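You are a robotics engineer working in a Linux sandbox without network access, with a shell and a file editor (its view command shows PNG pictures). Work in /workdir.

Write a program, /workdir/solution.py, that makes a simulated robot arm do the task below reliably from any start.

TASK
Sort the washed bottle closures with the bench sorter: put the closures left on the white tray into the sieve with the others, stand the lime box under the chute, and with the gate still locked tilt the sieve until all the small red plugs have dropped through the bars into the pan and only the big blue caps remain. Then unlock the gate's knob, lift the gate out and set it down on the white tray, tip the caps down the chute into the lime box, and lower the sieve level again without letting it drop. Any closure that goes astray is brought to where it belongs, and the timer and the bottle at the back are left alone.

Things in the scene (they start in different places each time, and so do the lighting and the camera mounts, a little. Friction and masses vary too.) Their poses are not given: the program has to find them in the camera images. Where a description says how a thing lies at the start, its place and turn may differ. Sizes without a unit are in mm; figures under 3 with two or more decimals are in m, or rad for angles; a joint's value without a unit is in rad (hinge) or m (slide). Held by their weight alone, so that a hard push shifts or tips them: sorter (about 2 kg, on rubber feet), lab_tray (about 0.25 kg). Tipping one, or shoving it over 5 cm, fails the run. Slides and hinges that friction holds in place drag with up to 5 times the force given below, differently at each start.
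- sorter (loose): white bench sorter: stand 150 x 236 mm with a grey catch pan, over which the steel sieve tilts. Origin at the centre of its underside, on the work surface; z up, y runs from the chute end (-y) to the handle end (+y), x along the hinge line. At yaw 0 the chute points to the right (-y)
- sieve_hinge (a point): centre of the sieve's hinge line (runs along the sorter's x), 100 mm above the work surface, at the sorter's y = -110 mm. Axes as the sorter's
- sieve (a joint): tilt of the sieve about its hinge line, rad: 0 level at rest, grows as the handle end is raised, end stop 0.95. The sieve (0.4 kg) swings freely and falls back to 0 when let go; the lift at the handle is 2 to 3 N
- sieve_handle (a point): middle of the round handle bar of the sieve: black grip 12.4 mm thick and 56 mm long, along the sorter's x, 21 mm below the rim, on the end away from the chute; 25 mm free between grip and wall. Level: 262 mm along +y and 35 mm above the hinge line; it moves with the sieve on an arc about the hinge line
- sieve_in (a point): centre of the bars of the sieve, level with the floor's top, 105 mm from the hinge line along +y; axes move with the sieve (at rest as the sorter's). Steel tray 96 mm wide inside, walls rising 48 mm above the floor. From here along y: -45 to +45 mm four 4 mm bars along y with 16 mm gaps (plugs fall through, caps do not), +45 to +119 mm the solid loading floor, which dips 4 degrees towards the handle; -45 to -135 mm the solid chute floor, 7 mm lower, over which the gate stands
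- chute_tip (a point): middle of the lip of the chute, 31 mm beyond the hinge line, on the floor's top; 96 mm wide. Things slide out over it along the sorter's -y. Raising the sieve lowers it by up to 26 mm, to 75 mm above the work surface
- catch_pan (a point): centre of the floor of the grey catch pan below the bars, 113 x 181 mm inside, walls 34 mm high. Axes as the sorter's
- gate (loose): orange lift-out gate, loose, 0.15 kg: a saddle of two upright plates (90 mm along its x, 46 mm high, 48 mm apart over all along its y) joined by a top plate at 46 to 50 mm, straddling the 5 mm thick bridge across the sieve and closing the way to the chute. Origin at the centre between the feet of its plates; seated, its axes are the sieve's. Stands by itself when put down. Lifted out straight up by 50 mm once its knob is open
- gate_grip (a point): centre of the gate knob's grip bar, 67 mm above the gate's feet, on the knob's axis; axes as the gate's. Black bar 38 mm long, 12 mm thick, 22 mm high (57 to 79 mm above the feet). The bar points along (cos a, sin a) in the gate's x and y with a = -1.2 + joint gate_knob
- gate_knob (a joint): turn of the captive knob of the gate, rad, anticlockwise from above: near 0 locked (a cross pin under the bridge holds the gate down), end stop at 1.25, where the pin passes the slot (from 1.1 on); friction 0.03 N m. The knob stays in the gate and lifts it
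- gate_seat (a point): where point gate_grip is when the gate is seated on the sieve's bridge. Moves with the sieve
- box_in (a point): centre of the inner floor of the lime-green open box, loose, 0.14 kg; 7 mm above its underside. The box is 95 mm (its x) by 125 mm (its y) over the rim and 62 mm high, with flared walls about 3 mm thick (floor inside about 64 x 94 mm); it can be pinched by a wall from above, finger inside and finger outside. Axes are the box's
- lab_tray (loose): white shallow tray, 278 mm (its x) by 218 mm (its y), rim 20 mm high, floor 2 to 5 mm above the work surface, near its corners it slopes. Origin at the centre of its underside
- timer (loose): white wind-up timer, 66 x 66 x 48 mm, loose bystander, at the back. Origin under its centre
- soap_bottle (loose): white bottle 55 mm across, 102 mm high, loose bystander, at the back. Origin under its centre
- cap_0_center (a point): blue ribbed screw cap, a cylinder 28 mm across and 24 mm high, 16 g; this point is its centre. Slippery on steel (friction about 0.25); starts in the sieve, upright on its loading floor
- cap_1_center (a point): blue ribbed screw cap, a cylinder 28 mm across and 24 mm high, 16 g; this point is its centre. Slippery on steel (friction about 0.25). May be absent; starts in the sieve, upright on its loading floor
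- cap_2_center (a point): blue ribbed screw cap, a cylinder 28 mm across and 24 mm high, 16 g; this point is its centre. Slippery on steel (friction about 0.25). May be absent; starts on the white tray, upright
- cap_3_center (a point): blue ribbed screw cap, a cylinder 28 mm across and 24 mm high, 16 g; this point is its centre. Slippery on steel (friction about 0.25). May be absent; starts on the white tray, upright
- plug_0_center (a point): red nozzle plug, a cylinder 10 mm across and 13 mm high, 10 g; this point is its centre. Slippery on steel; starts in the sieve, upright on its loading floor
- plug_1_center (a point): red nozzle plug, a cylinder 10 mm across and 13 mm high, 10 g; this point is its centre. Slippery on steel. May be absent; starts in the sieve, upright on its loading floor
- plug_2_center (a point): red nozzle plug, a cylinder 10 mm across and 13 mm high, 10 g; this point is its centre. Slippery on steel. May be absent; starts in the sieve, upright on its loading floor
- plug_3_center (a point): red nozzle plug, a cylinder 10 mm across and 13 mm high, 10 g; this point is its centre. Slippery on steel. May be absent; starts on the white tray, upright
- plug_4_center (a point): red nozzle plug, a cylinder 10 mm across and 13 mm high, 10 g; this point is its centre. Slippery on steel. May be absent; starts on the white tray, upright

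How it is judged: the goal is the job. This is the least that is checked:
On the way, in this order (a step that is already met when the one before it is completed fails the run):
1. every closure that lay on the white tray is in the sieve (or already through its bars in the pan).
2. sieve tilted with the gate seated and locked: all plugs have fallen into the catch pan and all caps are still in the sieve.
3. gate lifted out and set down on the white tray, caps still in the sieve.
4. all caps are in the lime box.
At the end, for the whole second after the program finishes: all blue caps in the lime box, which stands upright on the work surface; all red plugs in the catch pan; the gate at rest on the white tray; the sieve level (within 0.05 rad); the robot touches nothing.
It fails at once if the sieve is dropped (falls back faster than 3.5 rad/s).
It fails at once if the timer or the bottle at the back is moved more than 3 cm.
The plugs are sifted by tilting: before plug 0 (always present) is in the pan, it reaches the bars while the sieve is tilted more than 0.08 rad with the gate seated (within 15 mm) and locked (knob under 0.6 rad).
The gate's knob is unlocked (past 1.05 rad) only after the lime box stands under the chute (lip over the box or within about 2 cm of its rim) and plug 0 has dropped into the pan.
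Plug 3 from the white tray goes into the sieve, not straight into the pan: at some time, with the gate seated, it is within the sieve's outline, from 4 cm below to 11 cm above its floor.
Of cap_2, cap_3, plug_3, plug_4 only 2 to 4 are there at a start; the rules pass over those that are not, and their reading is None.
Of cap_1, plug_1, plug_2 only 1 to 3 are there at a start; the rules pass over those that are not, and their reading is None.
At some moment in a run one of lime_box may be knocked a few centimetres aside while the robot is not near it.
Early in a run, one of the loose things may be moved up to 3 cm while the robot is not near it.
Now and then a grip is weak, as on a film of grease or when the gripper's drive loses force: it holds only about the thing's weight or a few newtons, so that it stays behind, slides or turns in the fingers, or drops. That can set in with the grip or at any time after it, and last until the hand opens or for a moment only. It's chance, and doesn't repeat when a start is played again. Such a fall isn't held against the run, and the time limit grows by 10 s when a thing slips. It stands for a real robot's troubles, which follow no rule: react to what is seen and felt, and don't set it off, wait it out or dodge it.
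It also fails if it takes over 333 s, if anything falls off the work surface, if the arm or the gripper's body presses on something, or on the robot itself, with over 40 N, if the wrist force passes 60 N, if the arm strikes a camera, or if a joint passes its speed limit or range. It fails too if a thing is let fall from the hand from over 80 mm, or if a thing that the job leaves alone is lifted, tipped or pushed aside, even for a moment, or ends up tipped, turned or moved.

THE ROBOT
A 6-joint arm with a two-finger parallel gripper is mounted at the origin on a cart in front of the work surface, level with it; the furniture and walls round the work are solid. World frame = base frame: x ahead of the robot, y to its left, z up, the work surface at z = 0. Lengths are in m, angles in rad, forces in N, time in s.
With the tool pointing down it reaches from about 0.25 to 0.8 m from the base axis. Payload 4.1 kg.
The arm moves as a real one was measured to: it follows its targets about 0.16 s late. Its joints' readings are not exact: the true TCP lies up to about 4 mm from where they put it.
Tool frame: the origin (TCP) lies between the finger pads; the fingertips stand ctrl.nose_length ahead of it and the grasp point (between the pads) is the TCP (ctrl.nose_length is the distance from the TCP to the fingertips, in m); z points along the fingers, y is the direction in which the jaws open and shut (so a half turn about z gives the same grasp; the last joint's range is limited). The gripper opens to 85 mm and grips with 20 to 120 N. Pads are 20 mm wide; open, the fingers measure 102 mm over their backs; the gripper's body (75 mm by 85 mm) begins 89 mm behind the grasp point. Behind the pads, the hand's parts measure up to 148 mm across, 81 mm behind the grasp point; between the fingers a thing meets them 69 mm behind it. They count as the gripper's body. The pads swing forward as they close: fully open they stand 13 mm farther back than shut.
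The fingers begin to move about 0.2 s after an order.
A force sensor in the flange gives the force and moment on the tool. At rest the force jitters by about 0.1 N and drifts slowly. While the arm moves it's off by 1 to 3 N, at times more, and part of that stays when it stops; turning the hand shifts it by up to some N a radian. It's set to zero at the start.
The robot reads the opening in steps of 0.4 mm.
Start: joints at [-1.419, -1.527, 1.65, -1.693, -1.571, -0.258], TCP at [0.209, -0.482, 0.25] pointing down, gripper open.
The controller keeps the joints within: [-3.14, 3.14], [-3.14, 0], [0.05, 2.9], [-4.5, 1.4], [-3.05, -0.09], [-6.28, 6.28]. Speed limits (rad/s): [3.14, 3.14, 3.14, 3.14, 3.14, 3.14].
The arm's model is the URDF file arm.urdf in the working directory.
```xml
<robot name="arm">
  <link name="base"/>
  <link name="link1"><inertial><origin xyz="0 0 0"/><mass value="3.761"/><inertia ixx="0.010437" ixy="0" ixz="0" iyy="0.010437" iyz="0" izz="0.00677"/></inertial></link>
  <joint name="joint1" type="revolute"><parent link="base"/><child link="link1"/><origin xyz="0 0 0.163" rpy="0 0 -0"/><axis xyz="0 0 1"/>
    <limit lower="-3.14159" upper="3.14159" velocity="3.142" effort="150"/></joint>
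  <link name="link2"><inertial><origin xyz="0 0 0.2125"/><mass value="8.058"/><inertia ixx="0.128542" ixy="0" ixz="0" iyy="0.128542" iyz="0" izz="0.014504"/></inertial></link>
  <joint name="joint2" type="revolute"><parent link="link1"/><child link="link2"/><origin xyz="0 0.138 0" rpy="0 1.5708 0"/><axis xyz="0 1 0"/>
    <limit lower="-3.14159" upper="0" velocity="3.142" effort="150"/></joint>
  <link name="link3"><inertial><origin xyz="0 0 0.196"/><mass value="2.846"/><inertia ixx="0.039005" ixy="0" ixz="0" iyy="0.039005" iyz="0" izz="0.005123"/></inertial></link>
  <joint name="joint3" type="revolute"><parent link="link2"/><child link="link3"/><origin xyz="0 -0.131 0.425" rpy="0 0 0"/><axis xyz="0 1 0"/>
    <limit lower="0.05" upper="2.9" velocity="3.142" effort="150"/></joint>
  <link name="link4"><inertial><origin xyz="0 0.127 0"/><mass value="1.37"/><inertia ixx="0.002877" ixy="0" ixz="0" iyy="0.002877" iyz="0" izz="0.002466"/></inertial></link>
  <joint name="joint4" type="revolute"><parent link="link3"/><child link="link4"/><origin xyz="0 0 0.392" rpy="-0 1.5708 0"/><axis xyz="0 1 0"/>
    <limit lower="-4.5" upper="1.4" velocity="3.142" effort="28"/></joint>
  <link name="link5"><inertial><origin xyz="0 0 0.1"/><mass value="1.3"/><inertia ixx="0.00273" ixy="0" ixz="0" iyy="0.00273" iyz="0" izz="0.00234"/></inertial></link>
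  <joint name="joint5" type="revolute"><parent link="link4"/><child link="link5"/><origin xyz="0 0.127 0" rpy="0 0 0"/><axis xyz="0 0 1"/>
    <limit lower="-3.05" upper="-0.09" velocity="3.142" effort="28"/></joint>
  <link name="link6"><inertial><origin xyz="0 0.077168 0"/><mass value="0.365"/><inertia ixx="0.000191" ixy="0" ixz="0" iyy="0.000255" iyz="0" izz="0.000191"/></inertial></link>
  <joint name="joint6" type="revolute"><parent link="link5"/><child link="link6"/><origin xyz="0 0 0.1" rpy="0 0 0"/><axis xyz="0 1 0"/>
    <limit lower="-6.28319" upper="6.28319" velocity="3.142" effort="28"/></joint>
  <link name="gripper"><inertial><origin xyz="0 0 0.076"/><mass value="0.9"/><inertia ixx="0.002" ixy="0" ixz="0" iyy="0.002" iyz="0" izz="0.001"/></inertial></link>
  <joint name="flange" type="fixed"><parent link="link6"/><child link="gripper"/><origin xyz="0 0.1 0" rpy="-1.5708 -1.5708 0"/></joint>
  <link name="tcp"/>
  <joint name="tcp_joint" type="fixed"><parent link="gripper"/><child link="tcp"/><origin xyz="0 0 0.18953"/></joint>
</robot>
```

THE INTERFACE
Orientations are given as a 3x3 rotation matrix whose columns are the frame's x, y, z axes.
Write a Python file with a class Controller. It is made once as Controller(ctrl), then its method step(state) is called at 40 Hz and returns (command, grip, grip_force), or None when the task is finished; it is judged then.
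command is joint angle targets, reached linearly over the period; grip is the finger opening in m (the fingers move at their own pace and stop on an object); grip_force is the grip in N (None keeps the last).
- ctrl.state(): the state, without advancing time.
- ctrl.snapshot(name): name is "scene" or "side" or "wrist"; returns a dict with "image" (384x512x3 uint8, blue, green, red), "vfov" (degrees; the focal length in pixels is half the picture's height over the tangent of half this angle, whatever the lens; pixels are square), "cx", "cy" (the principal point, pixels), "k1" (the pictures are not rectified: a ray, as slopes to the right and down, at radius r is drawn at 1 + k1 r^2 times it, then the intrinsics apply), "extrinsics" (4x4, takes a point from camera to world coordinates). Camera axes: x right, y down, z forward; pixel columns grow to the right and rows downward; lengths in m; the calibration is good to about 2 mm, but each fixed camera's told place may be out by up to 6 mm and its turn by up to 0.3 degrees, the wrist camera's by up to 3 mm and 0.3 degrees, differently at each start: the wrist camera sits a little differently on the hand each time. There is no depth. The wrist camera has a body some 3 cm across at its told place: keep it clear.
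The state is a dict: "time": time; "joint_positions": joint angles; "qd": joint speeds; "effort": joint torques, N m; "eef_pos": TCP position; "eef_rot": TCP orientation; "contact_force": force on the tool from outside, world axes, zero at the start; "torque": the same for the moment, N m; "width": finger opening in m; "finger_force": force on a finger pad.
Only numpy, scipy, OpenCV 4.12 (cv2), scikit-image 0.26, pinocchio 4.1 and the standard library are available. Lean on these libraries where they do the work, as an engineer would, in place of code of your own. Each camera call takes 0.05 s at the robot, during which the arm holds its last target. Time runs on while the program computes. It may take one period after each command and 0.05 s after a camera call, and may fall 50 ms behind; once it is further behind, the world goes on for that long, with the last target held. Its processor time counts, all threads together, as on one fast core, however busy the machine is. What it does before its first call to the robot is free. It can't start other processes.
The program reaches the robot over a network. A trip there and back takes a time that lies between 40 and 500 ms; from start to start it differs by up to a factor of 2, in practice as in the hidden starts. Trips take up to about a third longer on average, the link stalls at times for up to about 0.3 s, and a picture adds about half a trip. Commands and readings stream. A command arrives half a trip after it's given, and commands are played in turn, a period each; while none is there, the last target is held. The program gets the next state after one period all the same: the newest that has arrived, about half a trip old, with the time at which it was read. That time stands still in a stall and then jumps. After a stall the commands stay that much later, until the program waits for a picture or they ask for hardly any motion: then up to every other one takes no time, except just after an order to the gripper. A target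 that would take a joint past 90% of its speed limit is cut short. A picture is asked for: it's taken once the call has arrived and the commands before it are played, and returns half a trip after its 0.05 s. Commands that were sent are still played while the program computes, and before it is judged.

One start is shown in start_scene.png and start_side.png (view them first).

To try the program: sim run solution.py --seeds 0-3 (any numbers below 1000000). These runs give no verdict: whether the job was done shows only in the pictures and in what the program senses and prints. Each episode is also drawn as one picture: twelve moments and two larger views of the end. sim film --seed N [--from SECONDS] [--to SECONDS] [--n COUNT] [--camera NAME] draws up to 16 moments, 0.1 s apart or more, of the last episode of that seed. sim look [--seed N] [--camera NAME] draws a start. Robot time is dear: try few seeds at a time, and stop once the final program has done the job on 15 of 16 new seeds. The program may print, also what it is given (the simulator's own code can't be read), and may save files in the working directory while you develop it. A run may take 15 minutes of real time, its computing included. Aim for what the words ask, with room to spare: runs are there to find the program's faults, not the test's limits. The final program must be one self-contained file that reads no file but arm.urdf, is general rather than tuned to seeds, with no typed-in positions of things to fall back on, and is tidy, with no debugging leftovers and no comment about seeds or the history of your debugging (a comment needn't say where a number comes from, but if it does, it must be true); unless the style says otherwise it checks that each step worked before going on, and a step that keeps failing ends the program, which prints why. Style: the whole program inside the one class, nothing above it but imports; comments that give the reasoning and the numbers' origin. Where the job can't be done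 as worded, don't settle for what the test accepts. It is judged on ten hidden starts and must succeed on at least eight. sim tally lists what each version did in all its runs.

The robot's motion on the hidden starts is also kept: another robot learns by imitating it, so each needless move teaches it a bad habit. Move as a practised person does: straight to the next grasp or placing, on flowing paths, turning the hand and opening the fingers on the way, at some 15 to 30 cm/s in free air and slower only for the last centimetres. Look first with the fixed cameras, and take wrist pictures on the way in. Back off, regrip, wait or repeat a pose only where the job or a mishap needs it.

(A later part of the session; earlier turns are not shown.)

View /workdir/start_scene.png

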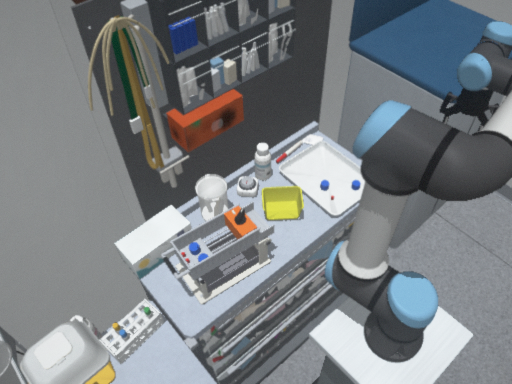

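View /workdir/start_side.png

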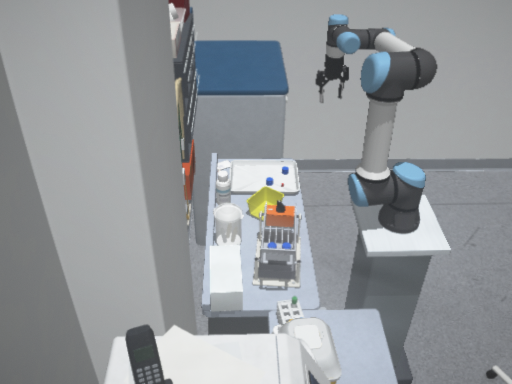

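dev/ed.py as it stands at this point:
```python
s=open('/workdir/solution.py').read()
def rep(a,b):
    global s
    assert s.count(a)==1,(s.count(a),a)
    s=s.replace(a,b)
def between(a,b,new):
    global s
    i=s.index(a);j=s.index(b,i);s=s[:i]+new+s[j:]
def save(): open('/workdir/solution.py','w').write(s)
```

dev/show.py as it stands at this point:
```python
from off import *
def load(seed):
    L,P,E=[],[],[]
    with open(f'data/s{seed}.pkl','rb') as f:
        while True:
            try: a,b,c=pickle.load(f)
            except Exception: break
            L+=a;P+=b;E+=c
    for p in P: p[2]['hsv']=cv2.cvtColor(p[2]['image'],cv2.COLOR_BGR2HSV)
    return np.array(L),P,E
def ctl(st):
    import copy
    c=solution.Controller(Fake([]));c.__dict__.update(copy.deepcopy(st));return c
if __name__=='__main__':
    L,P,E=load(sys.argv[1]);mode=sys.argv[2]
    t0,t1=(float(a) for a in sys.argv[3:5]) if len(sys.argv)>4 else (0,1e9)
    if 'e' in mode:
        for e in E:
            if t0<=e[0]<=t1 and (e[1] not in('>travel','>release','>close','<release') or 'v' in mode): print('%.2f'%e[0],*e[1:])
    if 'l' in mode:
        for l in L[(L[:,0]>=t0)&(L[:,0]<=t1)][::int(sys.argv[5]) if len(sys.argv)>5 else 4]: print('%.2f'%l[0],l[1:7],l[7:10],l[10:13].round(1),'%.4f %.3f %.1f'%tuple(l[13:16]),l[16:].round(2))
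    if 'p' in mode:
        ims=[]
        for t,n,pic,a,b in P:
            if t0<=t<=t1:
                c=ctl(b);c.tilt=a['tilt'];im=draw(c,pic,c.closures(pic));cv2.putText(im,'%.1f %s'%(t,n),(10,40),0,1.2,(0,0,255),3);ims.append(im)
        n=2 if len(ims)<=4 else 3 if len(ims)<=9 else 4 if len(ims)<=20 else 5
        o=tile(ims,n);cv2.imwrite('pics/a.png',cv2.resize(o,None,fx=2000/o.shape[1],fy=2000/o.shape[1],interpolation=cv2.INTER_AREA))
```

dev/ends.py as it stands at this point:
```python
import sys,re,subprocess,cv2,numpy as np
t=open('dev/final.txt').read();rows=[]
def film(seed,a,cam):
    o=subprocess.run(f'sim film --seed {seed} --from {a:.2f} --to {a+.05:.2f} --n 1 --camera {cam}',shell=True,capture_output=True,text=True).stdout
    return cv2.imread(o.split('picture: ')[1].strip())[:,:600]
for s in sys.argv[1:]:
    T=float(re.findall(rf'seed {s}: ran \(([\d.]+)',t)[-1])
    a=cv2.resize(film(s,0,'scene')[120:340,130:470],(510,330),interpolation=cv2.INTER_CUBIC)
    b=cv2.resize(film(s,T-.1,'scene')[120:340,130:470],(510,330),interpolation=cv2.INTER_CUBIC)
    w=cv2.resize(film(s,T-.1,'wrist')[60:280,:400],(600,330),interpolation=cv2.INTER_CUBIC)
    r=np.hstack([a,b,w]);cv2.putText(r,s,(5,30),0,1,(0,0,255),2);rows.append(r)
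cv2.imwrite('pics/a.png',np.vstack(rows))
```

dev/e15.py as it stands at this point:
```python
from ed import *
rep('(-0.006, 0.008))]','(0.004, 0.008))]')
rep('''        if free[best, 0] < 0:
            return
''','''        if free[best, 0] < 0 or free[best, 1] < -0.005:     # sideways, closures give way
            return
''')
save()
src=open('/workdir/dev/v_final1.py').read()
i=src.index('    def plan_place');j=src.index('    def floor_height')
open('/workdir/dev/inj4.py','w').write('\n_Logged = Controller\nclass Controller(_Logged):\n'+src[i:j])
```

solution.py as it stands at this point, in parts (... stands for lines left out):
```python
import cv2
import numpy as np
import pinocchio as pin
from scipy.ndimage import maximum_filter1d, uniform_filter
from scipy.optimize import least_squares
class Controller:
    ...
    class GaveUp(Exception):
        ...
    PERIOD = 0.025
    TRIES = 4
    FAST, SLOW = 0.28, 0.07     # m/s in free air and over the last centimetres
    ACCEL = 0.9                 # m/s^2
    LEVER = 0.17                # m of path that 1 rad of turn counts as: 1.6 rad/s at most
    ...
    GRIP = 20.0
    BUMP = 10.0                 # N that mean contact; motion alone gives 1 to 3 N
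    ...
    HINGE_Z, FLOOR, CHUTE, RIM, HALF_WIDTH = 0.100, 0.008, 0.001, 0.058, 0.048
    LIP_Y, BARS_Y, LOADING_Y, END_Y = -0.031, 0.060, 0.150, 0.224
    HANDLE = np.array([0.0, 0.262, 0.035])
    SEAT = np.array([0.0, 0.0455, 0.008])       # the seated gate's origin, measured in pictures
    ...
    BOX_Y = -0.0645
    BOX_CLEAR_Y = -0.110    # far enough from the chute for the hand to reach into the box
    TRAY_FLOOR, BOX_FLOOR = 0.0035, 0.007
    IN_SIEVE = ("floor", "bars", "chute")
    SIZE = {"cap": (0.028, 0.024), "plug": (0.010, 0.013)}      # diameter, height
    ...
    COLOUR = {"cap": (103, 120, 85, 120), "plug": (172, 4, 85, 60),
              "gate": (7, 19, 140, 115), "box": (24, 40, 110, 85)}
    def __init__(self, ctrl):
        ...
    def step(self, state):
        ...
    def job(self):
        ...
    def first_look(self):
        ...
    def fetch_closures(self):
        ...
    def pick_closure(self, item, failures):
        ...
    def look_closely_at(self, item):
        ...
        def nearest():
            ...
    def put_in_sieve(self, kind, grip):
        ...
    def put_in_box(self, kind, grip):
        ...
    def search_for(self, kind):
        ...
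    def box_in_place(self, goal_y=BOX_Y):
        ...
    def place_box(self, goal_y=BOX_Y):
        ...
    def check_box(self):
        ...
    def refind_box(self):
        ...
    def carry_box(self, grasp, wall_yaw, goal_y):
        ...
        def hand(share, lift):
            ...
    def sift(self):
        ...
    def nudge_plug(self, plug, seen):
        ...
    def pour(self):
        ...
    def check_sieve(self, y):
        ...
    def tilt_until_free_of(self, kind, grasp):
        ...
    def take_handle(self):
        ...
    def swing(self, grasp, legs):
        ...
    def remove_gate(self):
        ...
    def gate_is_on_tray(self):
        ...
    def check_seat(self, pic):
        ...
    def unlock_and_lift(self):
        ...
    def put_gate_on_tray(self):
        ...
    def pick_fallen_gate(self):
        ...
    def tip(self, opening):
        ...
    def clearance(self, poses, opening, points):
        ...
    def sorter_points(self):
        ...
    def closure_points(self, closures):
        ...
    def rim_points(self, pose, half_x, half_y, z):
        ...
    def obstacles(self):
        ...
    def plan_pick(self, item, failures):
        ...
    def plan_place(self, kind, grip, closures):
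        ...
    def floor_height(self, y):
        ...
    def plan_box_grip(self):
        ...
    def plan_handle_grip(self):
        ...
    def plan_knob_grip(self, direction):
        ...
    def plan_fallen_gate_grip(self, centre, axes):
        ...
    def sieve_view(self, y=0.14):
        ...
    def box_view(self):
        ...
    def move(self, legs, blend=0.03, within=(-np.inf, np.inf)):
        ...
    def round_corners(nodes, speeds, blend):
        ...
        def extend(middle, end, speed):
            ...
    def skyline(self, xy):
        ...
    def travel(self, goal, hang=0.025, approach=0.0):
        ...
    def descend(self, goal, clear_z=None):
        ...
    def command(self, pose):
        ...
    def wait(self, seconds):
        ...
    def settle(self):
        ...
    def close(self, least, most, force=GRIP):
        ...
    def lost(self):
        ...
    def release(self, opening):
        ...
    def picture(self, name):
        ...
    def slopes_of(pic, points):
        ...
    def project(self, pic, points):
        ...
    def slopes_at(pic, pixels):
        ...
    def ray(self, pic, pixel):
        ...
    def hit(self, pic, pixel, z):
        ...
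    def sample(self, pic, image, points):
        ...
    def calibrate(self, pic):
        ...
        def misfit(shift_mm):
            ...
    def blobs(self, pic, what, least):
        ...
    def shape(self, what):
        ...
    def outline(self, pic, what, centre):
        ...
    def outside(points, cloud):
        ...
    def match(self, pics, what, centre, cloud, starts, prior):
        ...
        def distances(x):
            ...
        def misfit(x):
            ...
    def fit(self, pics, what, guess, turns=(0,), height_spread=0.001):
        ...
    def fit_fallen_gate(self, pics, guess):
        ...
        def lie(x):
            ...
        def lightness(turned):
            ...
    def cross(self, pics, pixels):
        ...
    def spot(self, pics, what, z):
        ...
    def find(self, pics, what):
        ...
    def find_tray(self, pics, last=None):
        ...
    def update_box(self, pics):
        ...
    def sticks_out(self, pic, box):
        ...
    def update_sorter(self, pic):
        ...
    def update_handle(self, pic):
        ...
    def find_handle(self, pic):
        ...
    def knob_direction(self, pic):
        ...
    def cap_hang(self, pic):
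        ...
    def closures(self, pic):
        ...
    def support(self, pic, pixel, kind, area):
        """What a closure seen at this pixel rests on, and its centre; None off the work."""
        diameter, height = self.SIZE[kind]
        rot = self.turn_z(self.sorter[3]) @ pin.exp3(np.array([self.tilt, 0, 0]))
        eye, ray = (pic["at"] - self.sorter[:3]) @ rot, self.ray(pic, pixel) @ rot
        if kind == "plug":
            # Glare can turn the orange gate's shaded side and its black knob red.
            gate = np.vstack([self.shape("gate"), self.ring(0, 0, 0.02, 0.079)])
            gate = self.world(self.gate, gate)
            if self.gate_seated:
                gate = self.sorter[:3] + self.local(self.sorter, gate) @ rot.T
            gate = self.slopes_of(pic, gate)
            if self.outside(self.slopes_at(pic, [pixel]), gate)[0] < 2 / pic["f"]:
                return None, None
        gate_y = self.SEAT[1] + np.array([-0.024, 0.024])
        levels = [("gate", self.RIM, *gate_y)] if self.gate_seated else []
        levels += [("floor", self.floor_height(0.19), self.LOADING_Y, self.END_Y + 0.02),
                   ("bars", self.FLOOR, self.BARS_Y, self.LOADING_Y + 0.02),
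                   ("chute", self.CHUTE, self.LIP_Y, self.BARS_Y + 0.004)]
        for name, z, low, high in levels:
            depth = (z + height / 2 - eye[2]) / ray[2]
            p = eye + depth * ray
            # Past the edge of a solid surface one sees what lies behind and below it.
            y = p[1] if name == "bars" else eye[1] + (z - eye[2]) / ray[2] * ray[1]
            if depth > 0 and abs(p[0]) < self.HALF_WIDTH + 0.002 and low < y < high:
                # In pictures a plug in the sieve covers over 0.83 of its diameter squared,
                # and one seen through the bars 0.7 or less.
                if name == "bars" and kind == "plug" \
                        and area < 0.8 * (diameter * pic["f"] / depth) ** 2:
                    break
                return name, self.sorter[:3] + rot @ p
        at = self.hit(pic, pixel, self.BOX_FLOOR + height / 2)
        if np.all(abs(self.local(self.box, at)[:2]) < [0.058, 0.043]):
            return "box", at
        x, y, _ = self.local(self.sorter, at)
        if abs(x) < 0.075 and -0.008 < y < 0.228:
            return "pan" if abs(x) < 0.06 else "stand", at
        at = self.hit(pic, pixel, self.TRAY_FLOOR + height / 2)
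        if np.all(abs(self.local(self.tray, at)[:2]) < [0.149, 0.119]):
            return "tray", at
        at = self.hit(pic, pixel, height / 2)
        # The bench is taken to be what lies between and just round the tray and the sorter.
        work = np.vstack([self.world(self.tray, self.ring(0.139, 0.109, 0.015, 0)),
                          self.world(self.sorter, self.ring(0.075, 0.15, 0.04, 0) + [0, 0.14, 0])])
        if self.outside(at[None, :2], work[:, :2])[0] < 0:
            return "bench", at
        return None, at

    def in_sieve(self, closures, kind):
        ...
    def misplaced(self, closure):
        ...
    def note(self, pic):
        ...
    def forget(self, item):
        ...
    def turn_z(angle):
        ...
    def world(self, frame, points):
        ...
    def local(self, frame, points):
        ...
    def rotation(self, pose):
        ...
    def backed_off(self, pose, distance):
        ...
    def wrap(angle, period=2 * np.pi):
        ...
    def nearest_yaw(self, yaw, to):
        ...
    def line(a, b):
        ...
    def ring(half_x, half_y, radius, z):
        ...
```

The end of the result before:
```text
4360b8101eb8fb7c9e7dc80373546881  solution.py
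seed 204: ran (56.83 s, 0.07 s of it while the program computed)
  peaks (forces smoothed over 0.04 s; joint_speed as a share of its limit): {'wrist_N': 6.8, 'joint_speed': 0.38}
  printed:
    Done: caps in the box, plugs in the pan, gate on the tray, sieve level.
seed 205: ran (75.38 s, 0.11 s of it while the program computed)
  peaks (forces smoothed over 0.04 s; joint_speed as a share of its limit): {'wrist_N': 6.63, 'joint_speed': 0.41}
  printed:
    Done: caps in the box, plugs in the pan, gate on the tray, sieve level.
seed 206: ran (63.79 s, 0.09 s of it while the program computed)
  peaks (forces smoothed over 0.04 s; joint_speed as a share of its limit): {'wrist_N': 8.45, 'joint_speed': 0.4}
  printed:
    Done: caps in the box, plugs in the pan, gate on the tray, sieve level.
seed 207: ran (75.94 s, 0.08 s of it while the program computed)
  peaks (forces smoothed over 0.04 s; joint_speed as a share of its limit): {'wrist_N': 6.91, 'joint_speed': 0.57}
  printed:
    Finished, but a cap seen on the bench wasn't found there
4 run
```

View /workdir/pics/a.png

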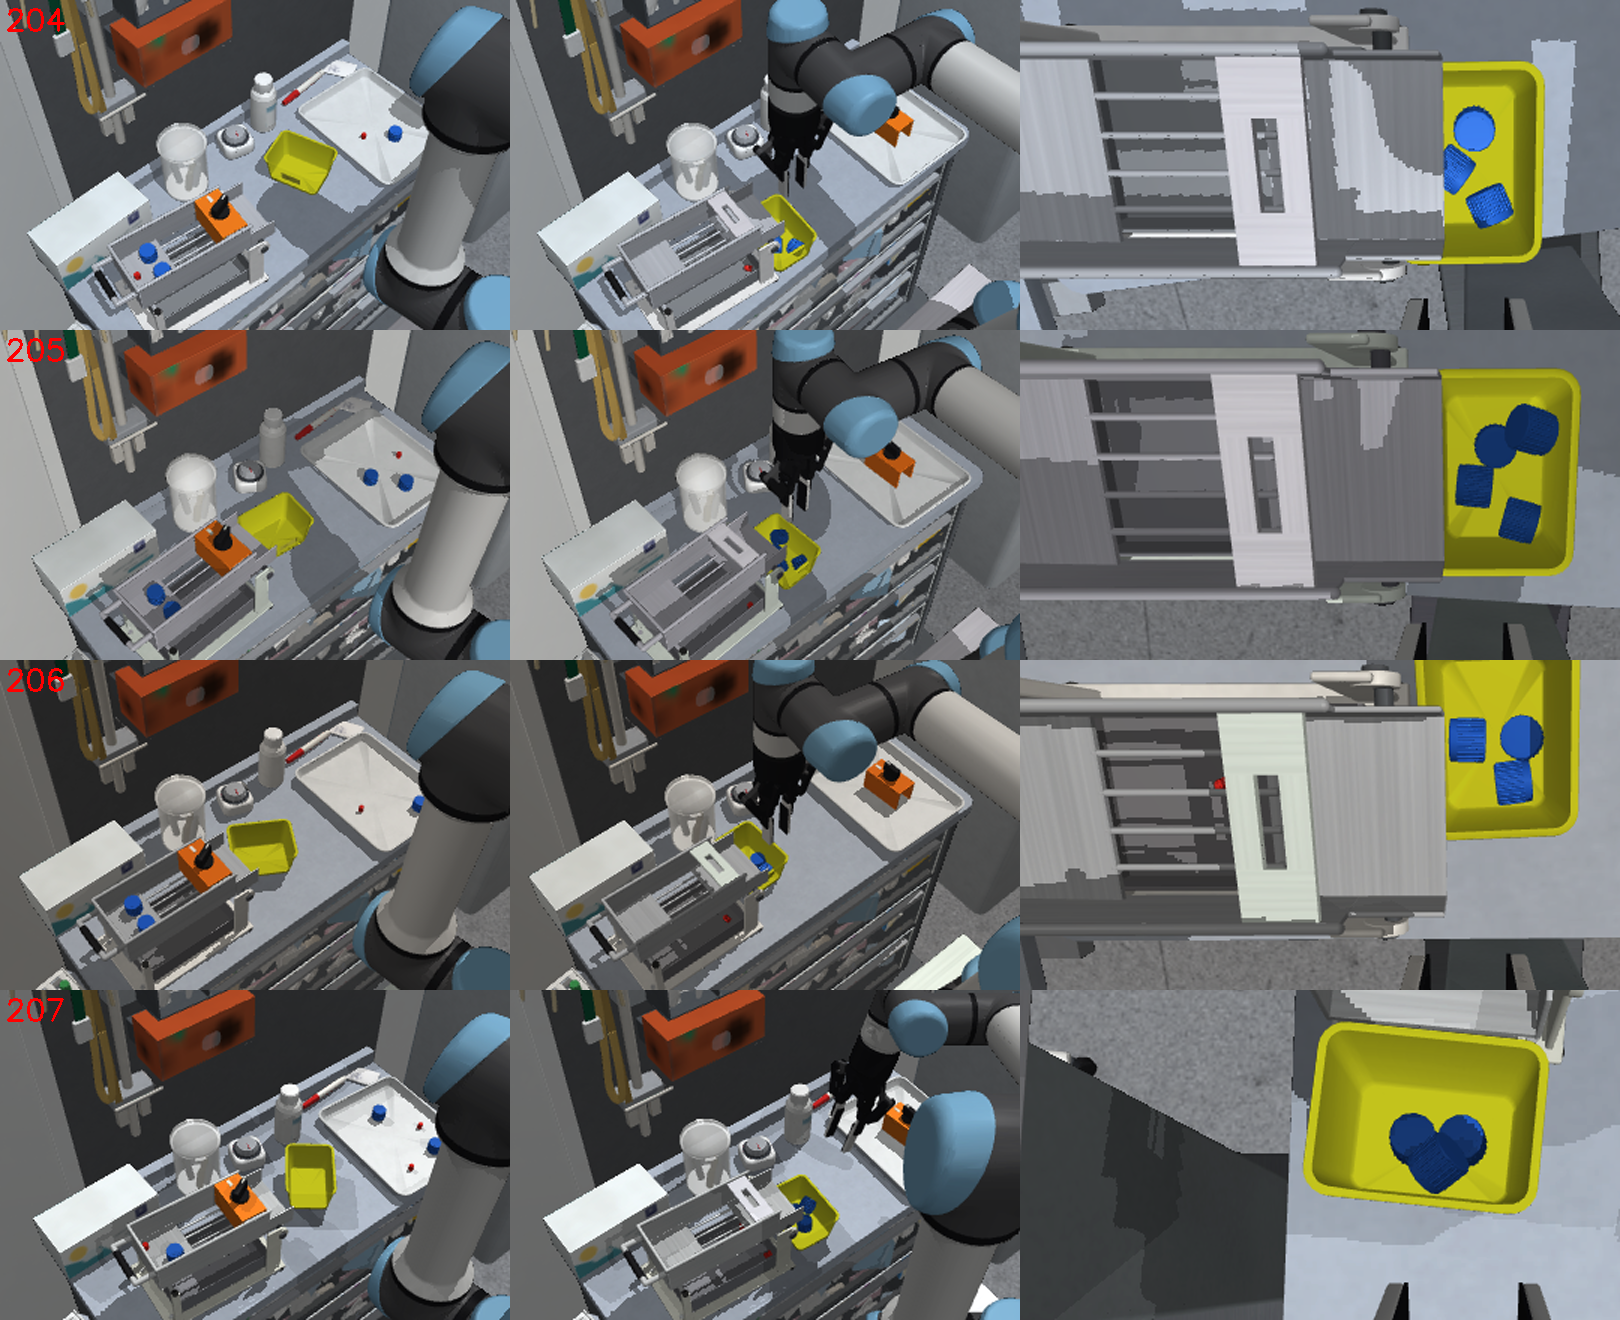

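```bash
cd /workdir && sim film --seed 204 --from 38 --to 56 --n 16 --camera scene; cp $(ls -t pics/part* | head -1) pics/b.png; sim film --seed 206 --from 45 --to 63 --n 16 --camera scene; cp $(ls -t pics/part* | head -1) pics/c.png; python - <<'E'
import cv2,numpy as np
o=[]
for f in 'bc':
    im=cv2.imread(f'pics/{f}.png');h,w=im.shape[0]//4,im.shape[1]//4;T=[]
    for i in range(4):
        for j in range(4):
            t=im[i*h:(i+1)*h,j*w:(j+1)*w];c=cv2.resize(t[85:165,90:190],None,fx=2.4,fy=2.4,interpolation=cv2.INTER_CUBIC);c[:14,:80]=t[:14,:80];T.append(c)
    o+= [np.hstack(T[:8]),np.hstack(T[8:])]
cv2.imwrite('pics/a.png',np.vstack(o))
E
```

View /workdir/pics/a.png

```text
picture: /workdir/pics/part_17_204.png
picture: /workdir/pics/part_18_206.png
```

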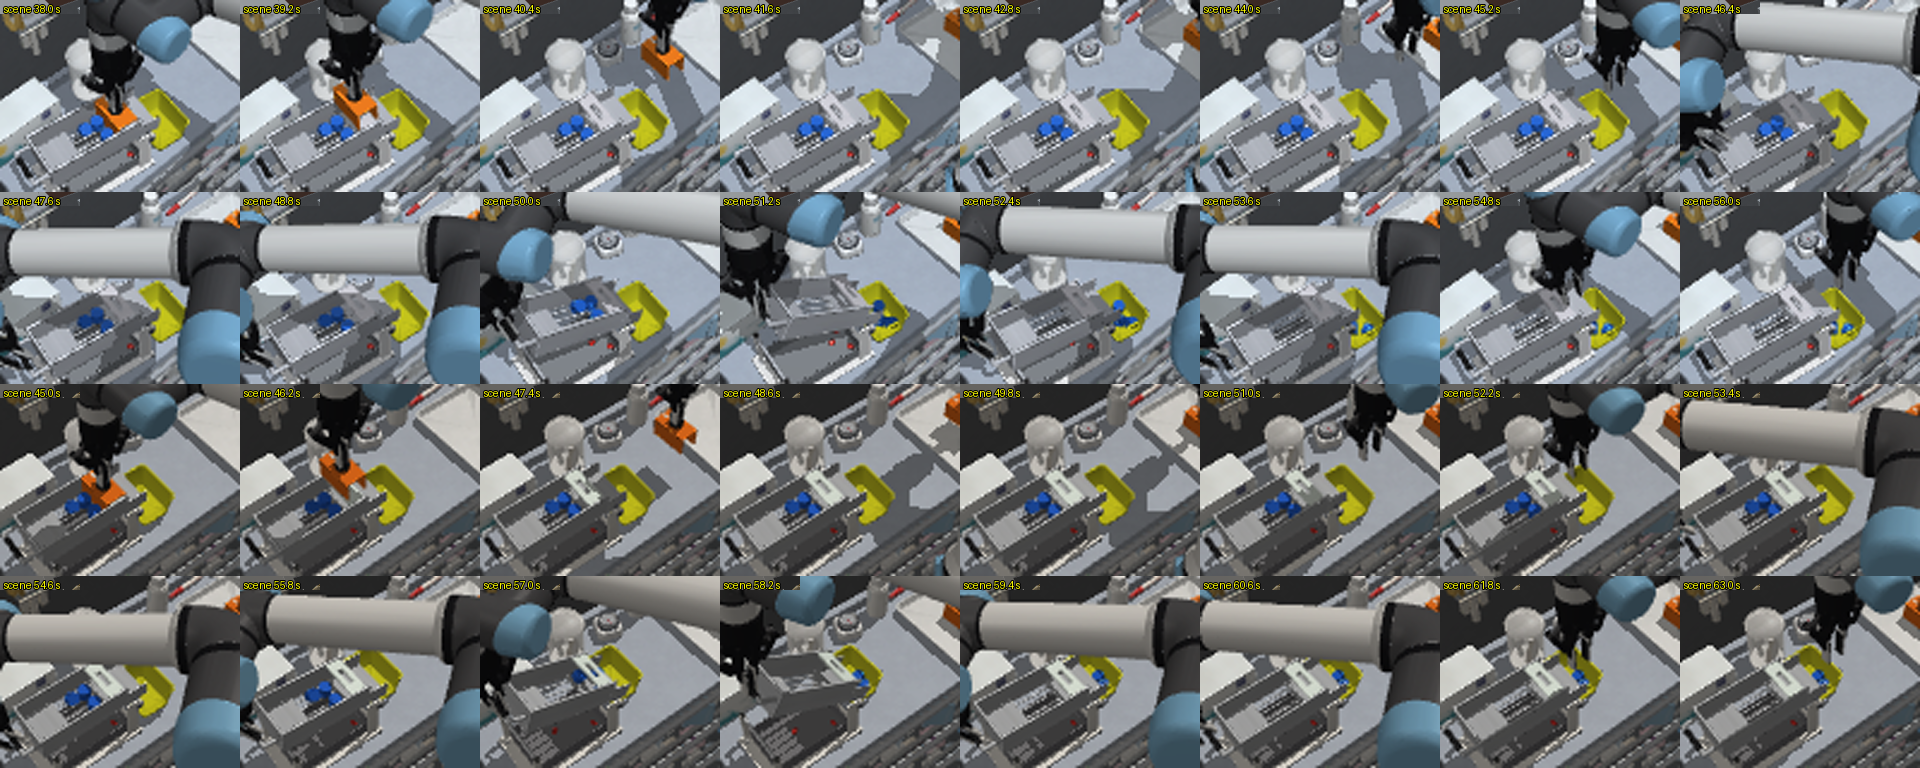

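```bash
cd /workdir && cat > dev/e17.py <<'E'
from ed import *
rep('''        at = self.hit(pic, pixel, self.BOX_FLOOR + height / 2)
        if np.all(abs(self.local(self.box, at)[:2]) < [0.058, 0.043]):
            return "box", at
        x, y, _ = self.local(self.sorter, at)
''','''        for pile in (0, 0.024, 0.040):      # in the box it may lie on top of caps
            at = self.hit(pic, pixel, self.BOX_FLOOR + pile + height / 2)
            if np.all(abs(self.local(self.box, at)[:2]) < [0.058, 0.043]):
                return "box", at
        at = self.hit(pic, pixel, self.BOX_FLOOR + height / 2)      # the pan's is about as high
        x, y, _ = self.local(self.sorter, at)
''')
save()
E
python dev/e17.py; cat > dev/reg.py <<'E'
from show import *
import importlib.util
sp=importlib.util.spec_from_file_location('old','dev/v_final1.py');old=importlib.util.module_from_spec(sp);sp.loader.exec_module(old)
n=0
for seed in list(range(0,20))+[102,105,110,200]:
    L,P,E=load(seed)
    for t,name,pic,a,b in P[3:]:
        c=ctl(b);c.tilt=a['tilt'];o=old.Controller(Fake([]));o.__dict__.update({k:getattr(c,k) for k in b})
        A=sorted((x['kind'],x['on']) for x in o.closures(pic));B=sorted((x['kind'],x['on']) for x in c.closures(pic));n+=1
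        if A!=B: print(seed,round(t,1),name,'tilt%.2f'%c.tilt,c.gate_seated,[x for x in A if A.count(x)>B.count(x)],'->',[x for x in B if B.count(x)>A.count(x)])
print(n)
E
python dev/reg.py
```

```text
102 72.3 wrist tilt0.55 False [] -> [('cap', 'box')]
587
```

```bash
cd /workdir && awk 'length>100{print FILENAME": "FNR}' solution.py; md5sum solution.py; sim run solution.py --seeds 208-211 | tee -a dev/final.txt | grep -v drawn; python dev/ends.py 208 209 210 211
```

View /workdir/pics/a.png

```text
49602e403927d35ee26de052805e8494  solution.py
seed 208: ran (80.8 s, 0.09 s of it while the program computed)
  peaks (forces smoothed over 0.04 s; joint_speed as a share of its limit): {'wrist_N': 7.12, 'joint_speed': 0.55}
  printed:
    Done: caps in the box, plugs in the pan, gate on the tray, sieve level.
seed 209: ran (54.1 s, 0.09 s of it while the program computed)
  peaks (forces smoothed over 0.04 s; joint_speed as a share of its limit): {'wrist_N': 6.28, 'joint_speed': 0.38}
  printed:
    Done: caps in the box, plugs in the pan, gate on the tray, sieve level.
seed 210: ran (60.51 s, 0.09 s of it while the program computed)
  peaks (forces smoothed over 0.04 s; joint_speed as a share of its limit): {'wrist_N': 12.87, 'joint_speed': 0.54}
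  printed:
    Done: caps in the box, plugs in the pan, gate on the tray, sieve level.
seed 211: ran (67.18 s, 0.09 s of it while the program computed)
  peaks (forces smoothed over 0.04 s; joint_speed as a share of its limit): {'wrist_N': 7.79, 'joint_speed': 0.39}
  printed:
    Done: caps in the box, plugs in the pan, gate on the tray, sieve level.
4 run
```

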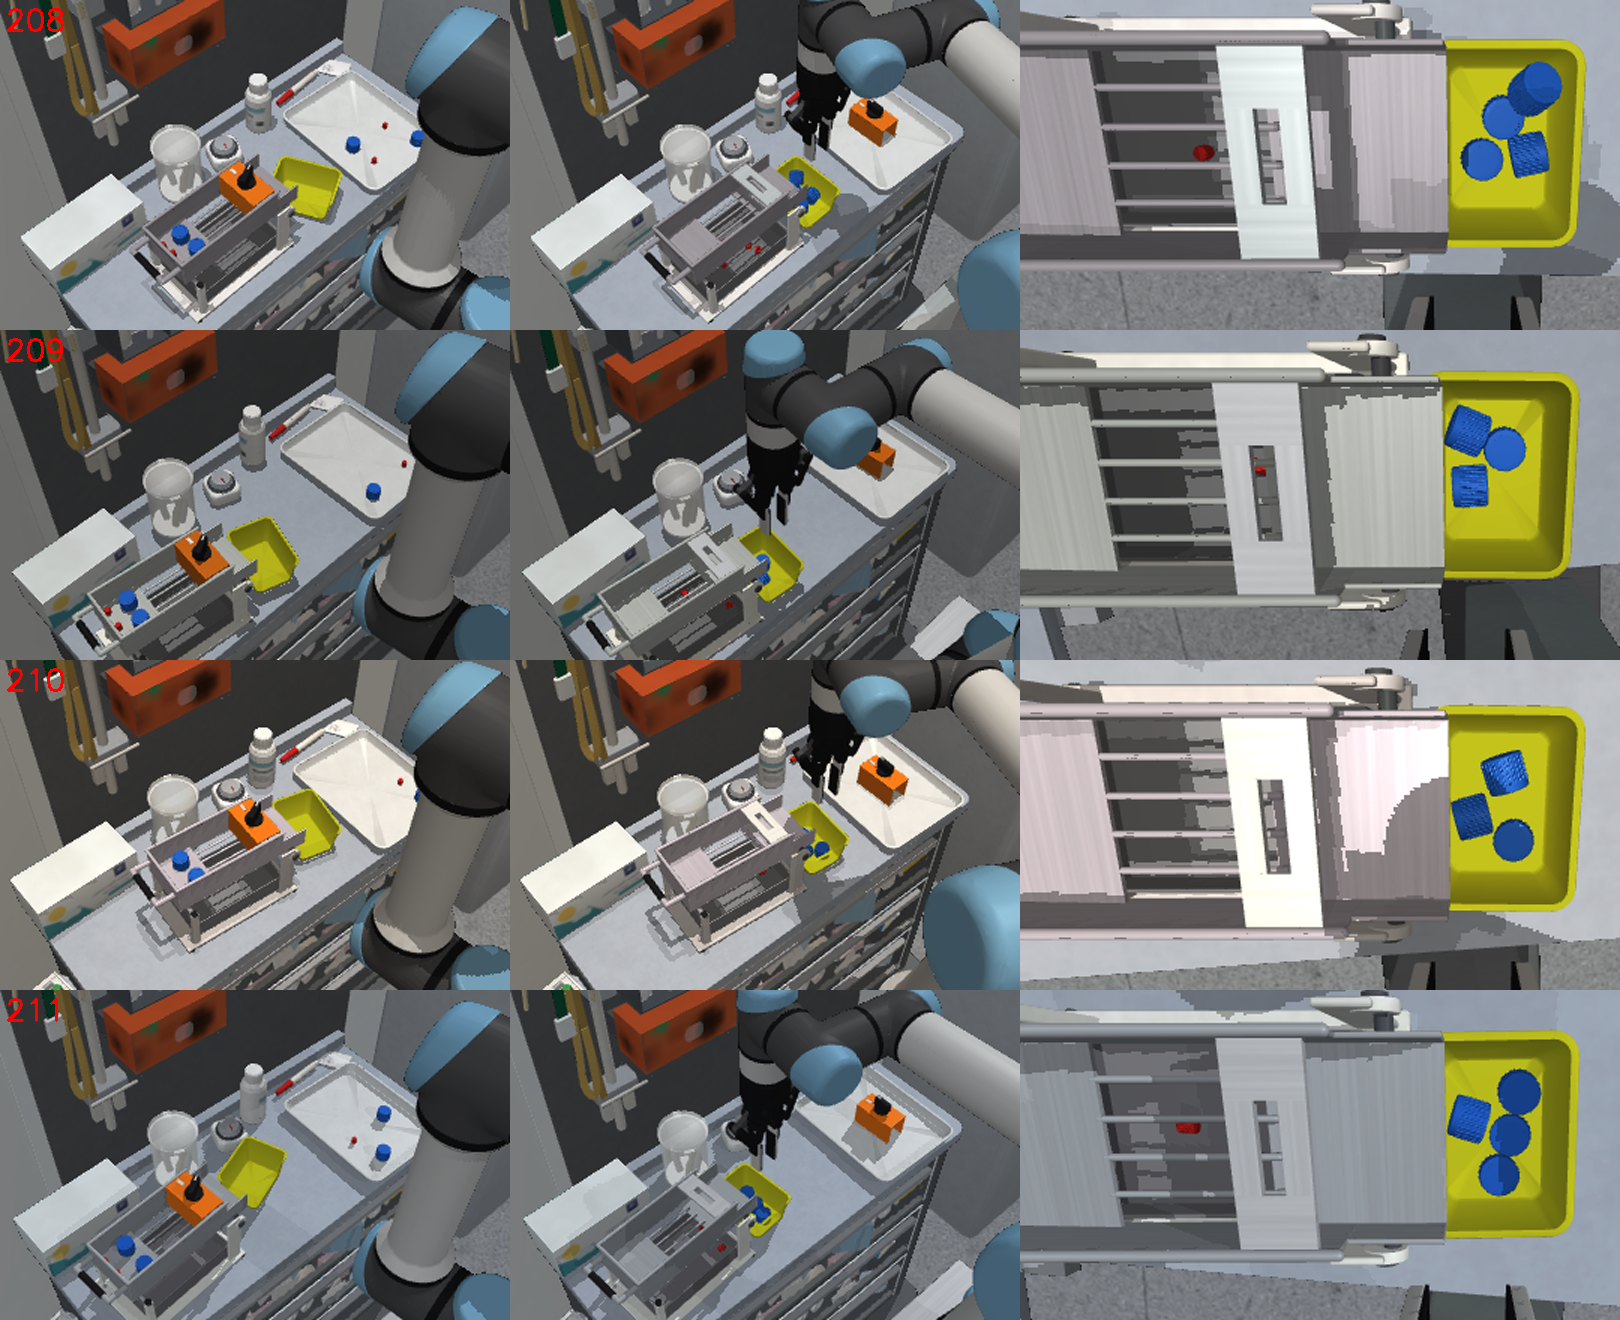

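```bash
cd /workdir && sim run solution.py --seeds 212-215 | tee -a dev/final.txt | grep -v drawn; python dev/ends.py 212 213 214 215
```

View /workdir/pics/a.png

```text
seed 212: ran (54.49 s, 0.07 s of it while the program computed)
  peaks (forces smoothed over 0.04 s; joint_speed as a share of its limit): {'wrist_N': 12.29, 'joint_speed': 0.39}
  printed:
    Done: caps in the box, plugs in the pan, gate on the tray, sieve level.
seed 213: ran (54.4 s, 0.08 s of it while the program computed)
  peaks (forces smoothed over 0.04 s; joint_speed as a share of its limit): {'wrist_N': 6.38, 'joint_speed': 0.38}
  printed:
    Done: caps in the box, plugs in the pan, gate on the tray, sieve level.
seed 214: ran (66.0 s, 0.07 s of it while the program computed)
  peaks (forces smoothed over 0.04 s; joint_speed as a share of its limit): {'wrist_N': 7.19, 'joint_speed': 0.39}
  printed:
    Done: caps in the box, plugs in the pan, gate on the tray, sieve level.
seed 215: ran (69.38 s, 0.1 s of it while the program computed)
  peaks (forces smoothed over 0.04 s; joint_speed as a share of its limit): {'wrist_N': 6.74, 'joint_speed': 0.54}
  printed:
    Done: caps in the box, plugs in the pan, gate on the tray, sieve level.
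4 run
```

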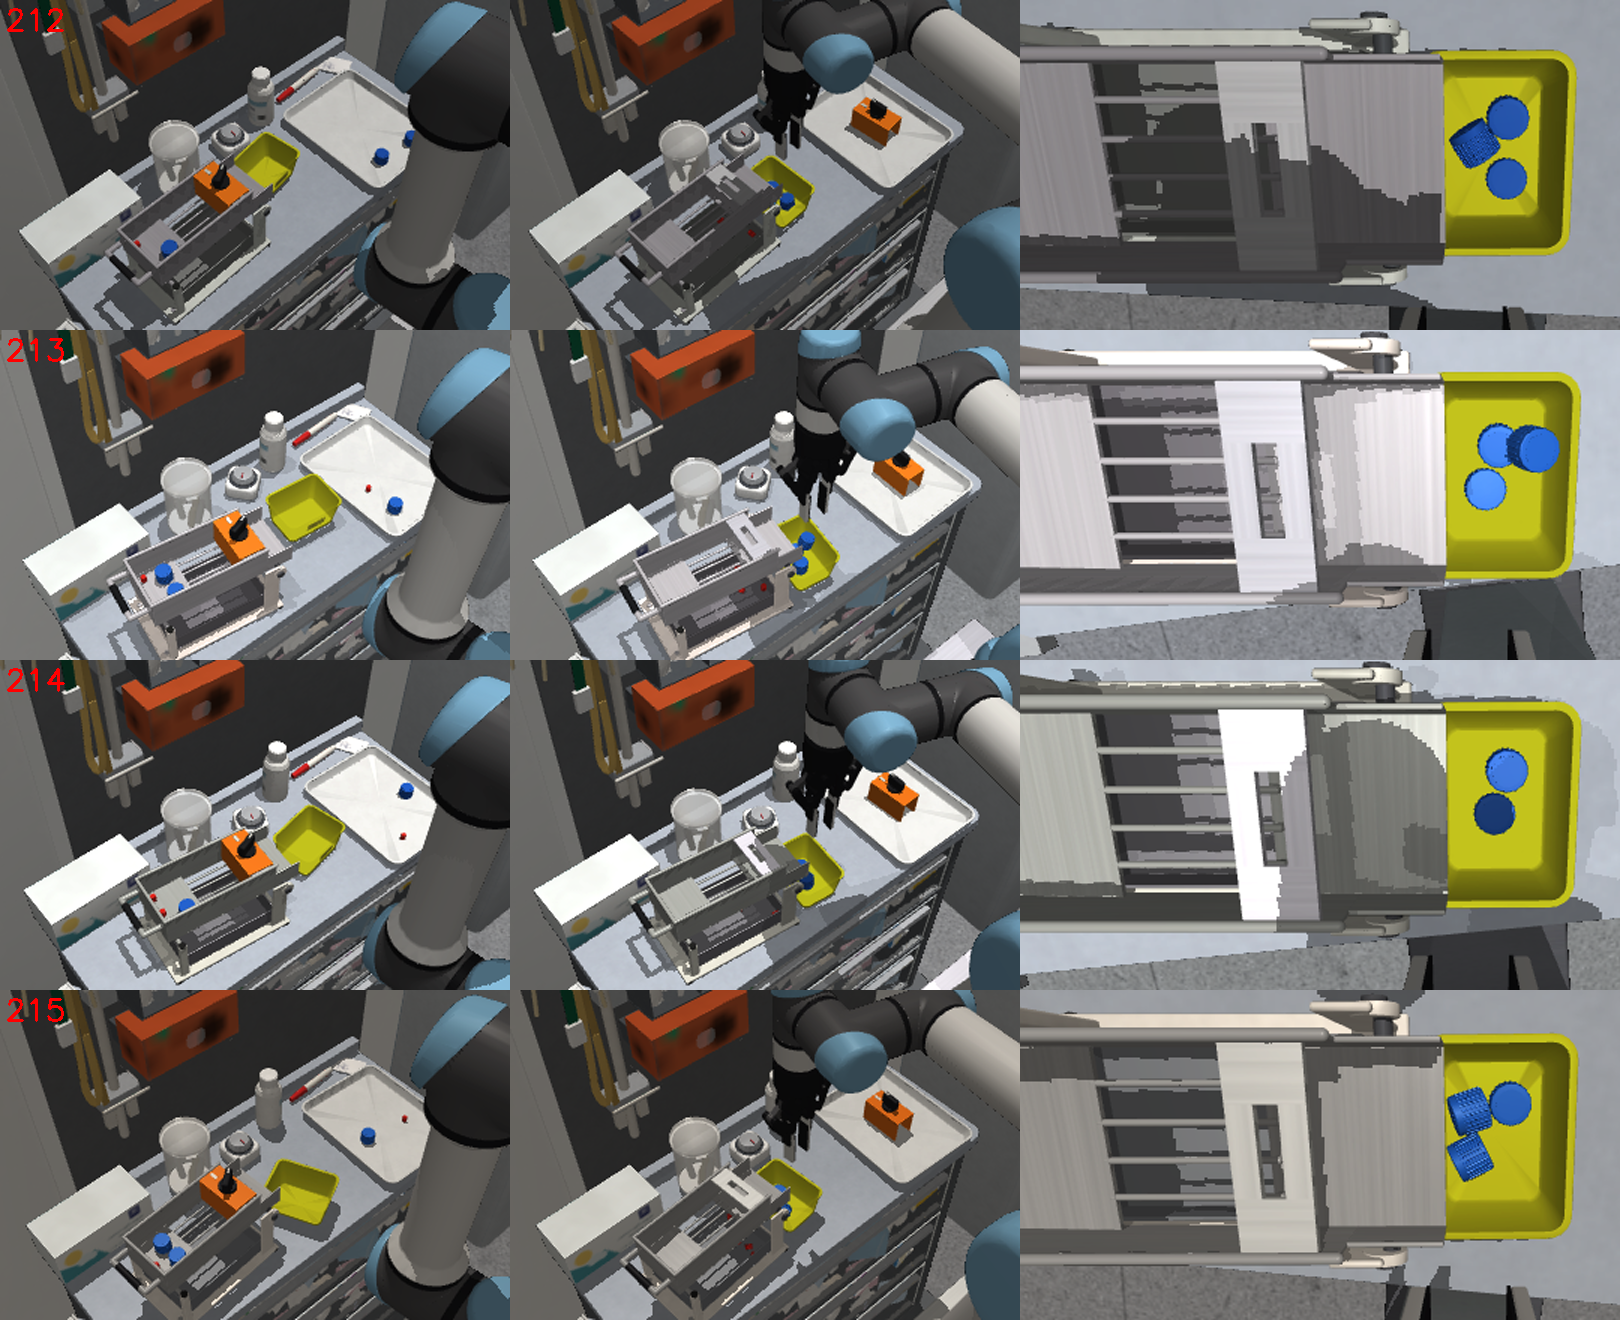

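```bash
cd /workdir && sim run solution.py --seeds 216-219 | tee -a dev/final.txt | grep -v drawn; python dev/ends.py 216 217 218 219
```

View /workdir/pics/a.png

```text
seed 216: ran (60.07 s, 0.09 s of it while the program computed)
  peaks (forces smoothed over 0.04 s; joint_speed as a share of its limit): {'wrist_N': 7.07, 'joint_speed': 0.54}
  printed:
    Done: caps in the box, plugs in the pan, gate on the tray, sieve level.
seed 217: ran (69.38 s, 0.09 s of it while the program computed)
  peaks (forces smoothed over 0.04 s; joint_speed as a share of its limit): {'wrist_N': 18.29, 'joint_speed': 0.54}
  printed:
    Done: caps in the box, plugs in the pan, gate on the tray, sieve level.
seed 218: ran (78.85 s, 0.12 s of it while the program computed)
  peaks (forces smoothed over 0.04 s; joint_speed as a share of its limit): {'wrist_N': 6.81, 'joint_speed': 0.4}
  printed:
    A plug slipped out of the fingers; looking for it.
    Done: caps in the box, plugs in the pan, gate on the tray, sieve level.
seed 219: ran (64.58 s, 0.09 s of it while the program computed)
  peaks (forces smoothed over 0.04 s; joint_speed as a share of its limit): {'wrist_N': 6.66, 'joint_speed': 0.41}
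  printed:
    Done: caps in the box, plugs in the pan, gate on the tray, sieve level.
4 run
```

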